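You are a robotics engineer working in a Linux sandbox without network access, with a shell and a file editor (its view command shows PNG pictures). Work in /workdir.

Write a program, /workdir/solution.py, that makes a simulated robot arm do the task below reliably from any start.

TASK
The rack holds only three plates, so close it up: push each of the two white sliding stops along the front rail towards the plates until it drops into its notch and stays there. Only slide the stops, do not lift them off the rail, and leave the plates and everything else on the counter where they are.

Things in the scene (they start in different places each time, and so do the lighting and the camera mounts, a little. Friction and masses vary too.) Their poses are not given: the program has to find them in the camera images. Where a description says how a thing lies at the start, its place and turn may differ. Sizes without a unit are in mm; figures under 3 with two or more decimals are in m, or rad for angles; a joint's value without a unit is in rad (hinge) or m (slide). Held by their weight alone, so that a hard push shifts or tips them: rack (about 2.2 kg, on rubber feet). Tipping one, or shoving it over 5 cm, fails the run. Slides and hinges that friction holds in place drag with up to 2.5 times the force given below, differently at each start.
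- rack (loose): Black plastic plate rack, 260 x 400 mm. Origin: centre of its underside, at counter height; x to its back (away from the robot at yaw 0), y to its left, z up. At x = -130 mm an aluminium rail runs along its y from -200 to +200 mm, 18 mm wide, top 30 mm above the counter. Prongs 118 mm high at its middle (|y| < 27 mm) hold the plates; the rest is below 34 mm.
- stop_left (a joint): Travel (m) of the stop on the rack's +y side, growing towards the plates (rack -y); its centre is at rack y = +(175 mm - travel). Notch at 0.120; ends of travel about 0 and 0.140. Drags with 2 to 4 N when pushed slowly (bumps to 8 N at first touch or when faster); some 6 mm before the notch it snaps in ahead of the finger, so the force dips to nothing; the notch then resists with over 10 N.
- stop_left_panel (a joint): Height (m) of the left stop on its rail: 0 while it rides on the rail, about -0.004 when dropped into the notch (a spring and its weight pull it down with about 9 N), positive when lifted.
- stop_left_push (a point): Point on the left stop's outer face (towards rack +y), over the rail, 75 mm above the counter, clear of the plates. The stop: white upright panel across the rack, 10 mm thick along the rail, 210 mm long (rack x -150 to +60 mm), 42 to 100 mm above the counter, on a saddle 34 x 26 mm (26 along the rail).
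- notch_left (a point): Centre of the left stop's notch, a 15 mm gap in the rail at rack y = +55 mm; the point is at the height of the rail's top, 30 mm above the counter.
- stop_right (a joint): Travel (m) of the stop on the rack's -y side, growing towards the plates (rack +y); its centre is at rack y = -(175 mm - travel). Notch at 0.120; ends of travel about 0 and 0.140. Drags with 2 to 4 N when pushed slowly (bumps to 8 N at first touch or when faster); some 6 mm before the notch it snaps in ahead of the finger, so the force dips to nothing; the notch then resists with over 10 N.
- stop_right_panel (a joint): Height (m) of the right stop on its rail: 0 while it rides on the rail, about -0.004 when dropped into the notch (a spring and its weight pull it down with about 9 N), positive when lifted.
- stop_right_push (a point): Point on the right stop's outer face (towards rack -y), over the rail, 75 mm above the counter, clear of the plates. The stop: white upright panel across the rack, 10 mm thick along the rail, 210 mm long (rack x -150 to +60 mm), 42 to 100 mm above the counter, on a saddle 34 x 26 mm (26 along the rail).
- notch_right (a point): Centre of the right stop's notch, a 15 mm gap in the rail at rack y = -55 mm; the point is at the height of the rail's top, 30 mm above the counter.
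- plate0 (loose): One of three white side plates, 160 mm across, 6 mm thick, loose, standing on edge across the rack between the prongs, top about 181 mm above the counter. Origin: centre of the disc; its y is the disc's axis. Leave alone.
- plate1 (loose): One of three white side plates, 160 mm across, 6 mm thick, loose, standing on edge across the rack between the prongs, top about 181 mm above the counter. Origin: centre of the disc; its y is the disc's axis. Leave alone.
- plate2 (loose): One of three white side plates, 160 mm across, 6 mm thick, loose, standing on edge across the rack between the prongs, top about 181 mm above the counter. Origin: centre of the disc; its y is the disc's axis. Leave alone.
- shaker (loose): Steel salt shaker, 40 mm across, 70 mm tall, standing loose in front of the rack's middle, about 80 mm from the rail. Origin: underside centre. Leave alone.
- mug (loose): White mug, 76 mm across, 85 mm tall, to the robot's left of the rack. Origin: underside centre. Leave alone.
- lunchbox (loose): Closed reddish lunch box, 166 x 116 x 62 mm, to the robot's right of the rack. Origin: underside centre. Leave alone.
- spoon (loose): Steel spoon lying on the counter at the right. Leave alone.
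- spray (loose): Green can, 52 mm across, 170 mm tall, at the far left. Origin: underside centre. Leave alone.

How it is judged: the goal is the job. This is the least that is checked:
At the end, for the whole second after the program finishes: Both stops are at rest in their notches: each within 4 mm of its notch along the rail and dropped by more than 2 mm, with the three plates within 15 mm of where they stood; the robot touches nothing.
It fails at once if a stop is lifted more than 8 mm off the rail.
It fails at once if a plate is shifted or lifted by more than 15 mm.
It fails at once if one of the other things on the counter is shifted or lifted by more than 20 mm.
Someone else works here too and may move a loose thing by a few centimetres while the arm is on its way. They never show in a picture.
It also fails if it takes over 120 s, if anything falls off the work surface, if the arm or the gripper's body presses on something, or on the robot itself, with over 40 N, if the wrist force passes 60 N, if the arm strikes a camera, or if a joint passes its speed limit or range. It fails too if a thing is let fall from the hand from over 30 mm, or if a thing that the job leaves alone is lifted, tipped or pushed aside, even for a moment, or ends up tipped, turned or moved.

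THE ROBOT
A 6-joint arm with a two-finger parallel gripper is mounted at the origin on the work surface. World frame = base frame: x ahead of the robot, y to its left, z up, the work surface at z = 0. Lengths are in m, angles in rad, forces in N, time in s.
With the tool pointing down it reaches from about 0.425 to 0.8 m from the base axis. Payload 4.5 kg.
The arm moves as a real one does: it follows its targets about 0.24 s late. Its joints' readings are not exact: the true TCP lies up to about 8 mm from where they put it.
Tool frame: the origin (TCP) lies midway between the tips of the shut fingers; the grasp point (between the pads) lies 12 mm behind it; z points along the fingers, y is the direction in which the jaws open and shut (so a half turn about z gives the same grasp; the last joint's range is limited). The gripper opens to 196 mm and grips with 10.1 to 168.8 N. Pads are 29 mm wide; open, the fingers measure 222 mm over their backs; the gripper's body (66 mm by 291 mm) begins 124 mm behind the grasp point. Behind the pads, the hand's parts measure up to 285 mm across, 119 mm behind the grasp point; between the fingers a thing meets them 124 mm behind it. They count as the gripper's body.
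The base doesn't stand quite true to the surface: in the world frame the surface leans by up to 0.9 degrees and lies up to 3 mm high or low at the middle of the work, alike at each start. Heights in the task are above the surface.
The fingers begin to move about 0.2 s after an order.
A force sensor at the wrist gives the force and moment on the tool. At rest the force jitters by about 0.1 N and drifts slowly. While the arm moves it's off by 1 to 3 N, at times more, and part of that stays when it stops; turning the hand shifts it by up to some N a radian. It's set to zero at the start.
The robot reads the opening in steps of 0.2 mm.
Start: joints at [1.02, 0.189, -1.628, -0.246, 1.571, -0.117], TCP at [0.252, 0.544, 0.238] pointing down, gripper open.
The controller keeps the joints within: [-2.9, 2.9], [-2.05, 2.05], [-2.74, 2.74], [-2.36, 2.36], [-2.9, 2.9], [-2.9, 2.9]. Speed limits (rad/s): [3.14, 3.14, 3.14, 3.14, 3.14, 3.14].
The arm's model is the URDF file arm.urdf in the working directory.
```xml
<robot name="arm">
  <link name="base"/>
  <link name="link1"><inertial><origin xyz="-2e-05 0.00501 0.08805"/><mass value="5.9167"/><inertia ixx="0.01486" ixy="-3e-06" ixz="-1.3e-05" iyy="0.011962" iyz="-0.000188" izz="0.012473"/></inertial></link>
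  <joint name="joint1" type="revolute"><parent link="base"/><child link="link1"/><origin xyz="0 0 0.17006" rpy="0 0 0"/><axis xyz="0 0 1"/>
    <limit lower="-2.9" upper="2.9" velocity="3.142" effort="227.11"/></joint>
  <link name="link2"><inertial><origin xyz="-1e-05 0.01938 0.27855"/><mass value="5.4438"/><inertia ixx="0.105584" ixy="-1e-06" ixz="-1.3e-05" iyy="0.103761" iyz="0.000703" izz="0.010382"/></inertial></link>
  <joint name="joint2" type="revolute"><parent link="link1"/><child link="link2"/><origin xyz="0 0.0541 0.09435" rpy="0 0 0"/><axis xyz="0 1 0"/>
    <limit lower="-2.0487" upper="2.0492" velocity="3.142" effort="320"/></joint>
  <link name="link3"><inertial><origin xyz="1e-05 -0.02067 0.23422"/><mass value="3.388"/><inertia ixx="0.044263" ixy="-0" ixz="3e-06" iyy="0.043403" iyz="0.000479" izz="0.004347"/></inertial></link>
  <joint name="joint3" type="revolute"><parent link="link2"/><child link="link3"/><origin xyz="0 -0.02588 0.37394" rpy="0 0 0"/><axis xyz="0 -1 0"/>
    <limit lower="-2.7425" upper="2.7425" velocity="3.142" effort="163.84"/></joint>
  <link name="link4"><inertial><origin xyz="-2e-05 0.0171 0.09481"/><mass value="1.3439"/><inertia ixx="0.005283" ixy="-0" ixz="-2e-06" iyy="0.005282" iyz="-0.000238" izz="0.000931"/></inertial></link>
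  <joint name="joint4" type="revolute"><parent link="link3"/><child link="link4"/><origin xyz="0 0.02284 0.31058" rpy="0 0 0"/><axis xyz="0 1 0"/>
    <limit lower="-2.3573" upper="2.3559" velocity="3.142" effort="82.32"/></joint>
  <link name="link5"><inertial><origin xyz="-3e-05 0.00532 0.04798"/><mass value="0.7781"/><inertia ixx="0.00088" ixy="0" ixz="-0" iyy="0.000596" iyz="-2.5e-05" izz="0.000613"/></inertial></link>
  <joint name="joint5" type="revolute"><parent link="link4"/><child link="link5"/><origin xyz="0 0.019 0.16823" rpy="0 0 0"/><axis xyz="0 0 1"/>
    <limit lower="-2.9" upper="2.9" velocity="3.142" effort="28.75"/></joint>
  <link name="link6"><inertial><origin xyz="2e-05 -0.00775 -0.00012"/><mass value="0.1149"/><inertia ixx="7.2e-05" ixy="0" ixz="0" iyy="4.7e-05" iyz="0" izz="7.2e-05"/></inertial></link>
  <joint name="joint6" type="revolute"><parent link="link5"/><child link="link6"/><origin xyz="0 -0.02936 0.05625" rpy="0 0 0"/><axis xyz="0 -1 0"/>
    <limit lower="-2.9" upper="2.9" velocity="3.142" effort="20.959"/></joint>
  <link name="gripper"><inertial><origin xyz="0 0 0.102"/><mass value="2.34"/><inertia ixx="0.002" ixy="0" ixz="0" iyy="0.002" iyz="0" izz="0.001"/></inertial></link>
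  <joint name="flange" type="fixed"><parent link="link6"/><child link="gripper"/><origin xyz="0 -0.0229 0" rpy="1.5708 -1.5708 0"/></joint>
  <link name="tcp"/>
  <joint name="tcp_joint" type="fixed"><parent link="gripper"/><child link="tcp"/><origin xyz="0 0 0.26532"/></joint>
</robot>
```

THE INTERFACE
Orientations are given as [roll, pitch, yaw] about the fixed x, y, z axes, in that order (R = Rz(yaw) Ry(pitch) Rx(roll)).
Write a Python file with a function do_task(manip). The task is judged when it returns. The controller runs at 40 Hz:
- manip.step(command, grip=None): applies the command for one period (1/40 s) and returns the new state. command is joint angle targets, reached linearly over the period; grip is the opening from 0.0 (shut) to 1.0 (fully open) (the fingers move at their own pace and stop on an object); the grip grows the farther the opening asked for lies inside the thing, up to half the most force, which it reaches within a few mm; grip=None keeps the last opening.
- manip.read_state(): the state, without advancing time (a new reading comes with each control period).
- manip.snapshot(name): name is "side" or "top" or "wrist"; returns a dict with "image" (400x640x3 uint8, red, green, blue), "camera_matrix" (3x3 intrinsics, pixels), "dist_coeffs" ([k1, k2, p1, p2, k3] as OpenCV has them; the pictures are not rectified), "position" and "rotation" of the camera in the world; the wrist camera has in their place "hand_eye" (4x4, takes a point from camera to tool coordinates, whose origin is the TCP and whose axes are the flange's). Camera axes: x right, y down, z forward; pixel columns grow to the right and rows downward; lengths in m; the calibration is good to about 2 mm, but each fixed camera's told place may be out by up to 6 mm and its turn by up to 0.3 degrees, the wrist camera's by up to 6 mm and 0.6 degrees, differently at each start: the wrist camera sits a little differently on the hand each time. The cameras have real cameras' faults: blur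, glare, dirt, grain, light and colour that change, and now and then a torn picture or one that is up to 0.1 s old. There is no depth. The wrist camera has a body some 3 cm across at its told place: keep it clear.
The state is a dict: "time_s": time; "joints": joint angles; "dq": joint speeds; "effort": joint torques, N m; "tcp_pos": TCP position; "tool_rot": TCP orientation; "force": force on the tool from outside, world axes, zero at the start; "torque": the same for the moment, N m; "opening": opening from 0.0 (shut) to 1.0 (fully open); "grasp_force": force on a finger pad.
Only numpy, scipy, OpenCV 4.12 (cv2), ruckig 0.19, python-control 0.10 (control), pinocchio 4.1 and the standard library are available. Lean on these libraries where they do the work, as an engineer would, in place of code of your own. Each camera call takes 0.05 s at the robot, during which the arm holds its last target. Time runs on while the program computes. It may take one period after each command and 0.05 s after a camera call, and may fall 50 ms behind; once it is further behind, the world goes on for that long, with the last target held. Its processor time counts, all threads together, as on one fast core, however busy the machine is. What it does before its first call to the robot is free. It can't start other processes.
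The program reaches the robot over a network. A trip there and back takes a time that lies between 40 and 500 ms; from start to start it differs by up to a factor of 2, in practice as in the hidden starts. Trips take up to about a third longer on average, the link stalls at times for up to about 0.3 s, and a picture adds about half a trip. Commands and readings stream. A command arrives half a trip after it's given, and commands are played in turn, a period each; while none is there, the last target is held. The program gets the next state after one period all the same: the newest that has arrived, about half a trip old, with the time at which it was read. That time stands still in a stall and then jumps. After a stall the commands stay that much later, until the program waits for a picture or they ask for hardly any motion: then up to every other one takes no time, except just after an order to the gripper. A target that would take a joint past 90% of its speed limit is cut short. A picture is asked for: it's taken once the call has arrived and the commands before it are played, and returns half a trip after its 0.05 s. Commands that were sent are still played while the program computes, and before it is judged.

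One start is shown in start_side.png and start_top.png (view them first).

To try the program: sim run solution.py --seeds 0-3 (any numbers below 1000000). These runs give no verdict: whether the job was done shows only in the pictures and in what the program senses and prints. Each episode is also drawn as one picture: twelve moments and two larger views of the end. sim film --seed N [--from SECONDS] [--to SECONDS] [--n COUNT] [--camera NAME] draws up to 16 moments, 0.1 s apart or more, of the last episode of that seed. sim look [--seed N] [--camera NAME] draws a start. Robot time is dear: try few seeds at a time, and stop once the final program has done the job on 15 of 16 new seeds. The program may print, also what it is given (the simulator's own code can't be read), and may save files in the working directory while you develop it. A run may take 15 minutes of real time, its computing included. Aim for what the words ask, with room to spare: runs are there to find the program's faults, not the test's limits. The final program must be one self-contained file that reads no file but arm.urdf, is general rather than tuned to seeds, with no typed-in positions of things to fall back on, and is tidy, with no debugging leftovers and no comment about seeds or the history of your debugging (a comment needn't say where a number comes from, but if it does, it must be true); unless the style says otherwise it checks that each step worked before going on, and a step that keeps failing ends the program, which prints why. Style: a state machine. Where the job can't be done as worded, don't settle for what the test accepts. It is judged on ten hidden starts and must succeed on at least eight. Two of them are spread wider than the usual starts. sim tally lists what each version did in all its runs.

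View /workdir/start_side.png

View /workdir/start_top.png

```bash
cd /workdir; ls -la; sim --help; cat arm.urdf | head -5; nproc; python3 -V
```

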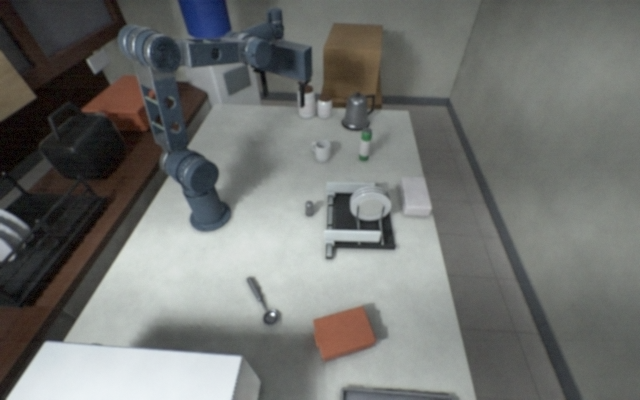

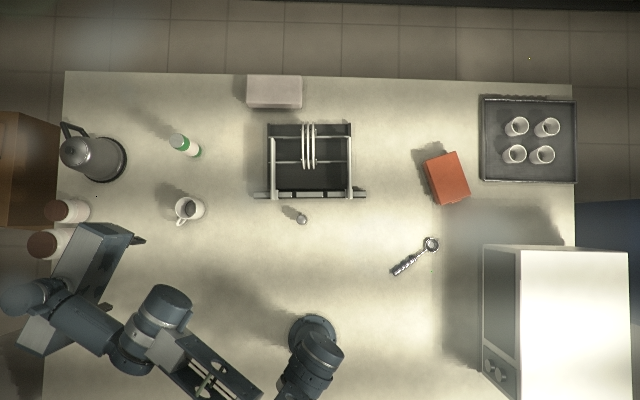

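```text
total 644
drwxr-xr-x  3 agent agent   4096 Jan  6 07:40 .
drwxr-xr-x 23 root  root    4096 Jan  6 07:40 ..
-rw-r--r--  1 agent agent   3059 Jan  1  1970 arm.urdf
drwxr-xr-x  2 agent agent   4096 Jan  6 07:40 pics
-rw-r--r--  1 agent agent 311183 Jan  1  1970 start_side.png
-rw-r--r--  1 agent agent 328484 Jan  1  1970 start_top.png
usage: sim [-h] {run,look,film,tally} ...

positional arguments:
  {run,look,film,tally}

options:
  -h, --help            show this help message and exit
<robot name="arm">
  <link name="base"/>
  <link name="link1"><inertial><origin xyz="-2e-05 0.00501 0.08805"/><mass value="5.9167"/><inertia ixx="0.01486" ixy="-3e-06" ixz="-1.3e-05" iyy="0.011962" iyz="-0.000188" izz="0.012473"/></inertial></link>
  <joint name="joint1" type="revolute"><parent link="base"/><child link="link1"/><origin xyz="0 0 0.17006" rpy="0 0 0"/><axis xyz="0 0 1"/>
    <limit lower="-2.9" upper="2.9" velocity="3.142" effort="227.11"/></joint>
4
Python 3.13.15
```

```bash
cd /workdir; ls pics; for c in run look film tally; do sim $c --help; done; python3 -c "
import cv2
a=cv2.imread('start_top.png');b=cv2.imread('start_side.png');print(a.shape)
import numpy as np
cv2.imwrite('/tmp/z.png',np.hstack([cv2.resize(a[90:240,235:385],None,fx=5,fy=5,interpolation=cv2.INTER_CUBIC),cv2.resize(b[140:290,285:435],None,fx=5,fy=5,interpolation=cv2.INTER_CUBIC)]))"
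```

View /tmp/z.png

```text
usage: sim run [-h] [--seeds SEEDS] [--film] program

positional arguments:
  program

options:
  -h, --help     show this help message and exit
  --seeds SEEDS
  --film
usage: sim look [-h] [--seed SEED] [--camera CAMERA]

options:
  -h, --help       show this help message and exit
  --seed SEED
  --camera CAMERA
usage: sim film [-h] [--seed SEED] [--from START] [--to STOP] [--n N]
                [--camera CAMERA]

options:
  -h, --help       show this help message and exit
  --seed SEED
  --from START
  --to STOP
  --n N
  --camera CAMERA
usage: sim tally [-h] [program]

positional arguments:
  program

options:
  -h, --help  show this help message and exit
(400, 640, 3)
```

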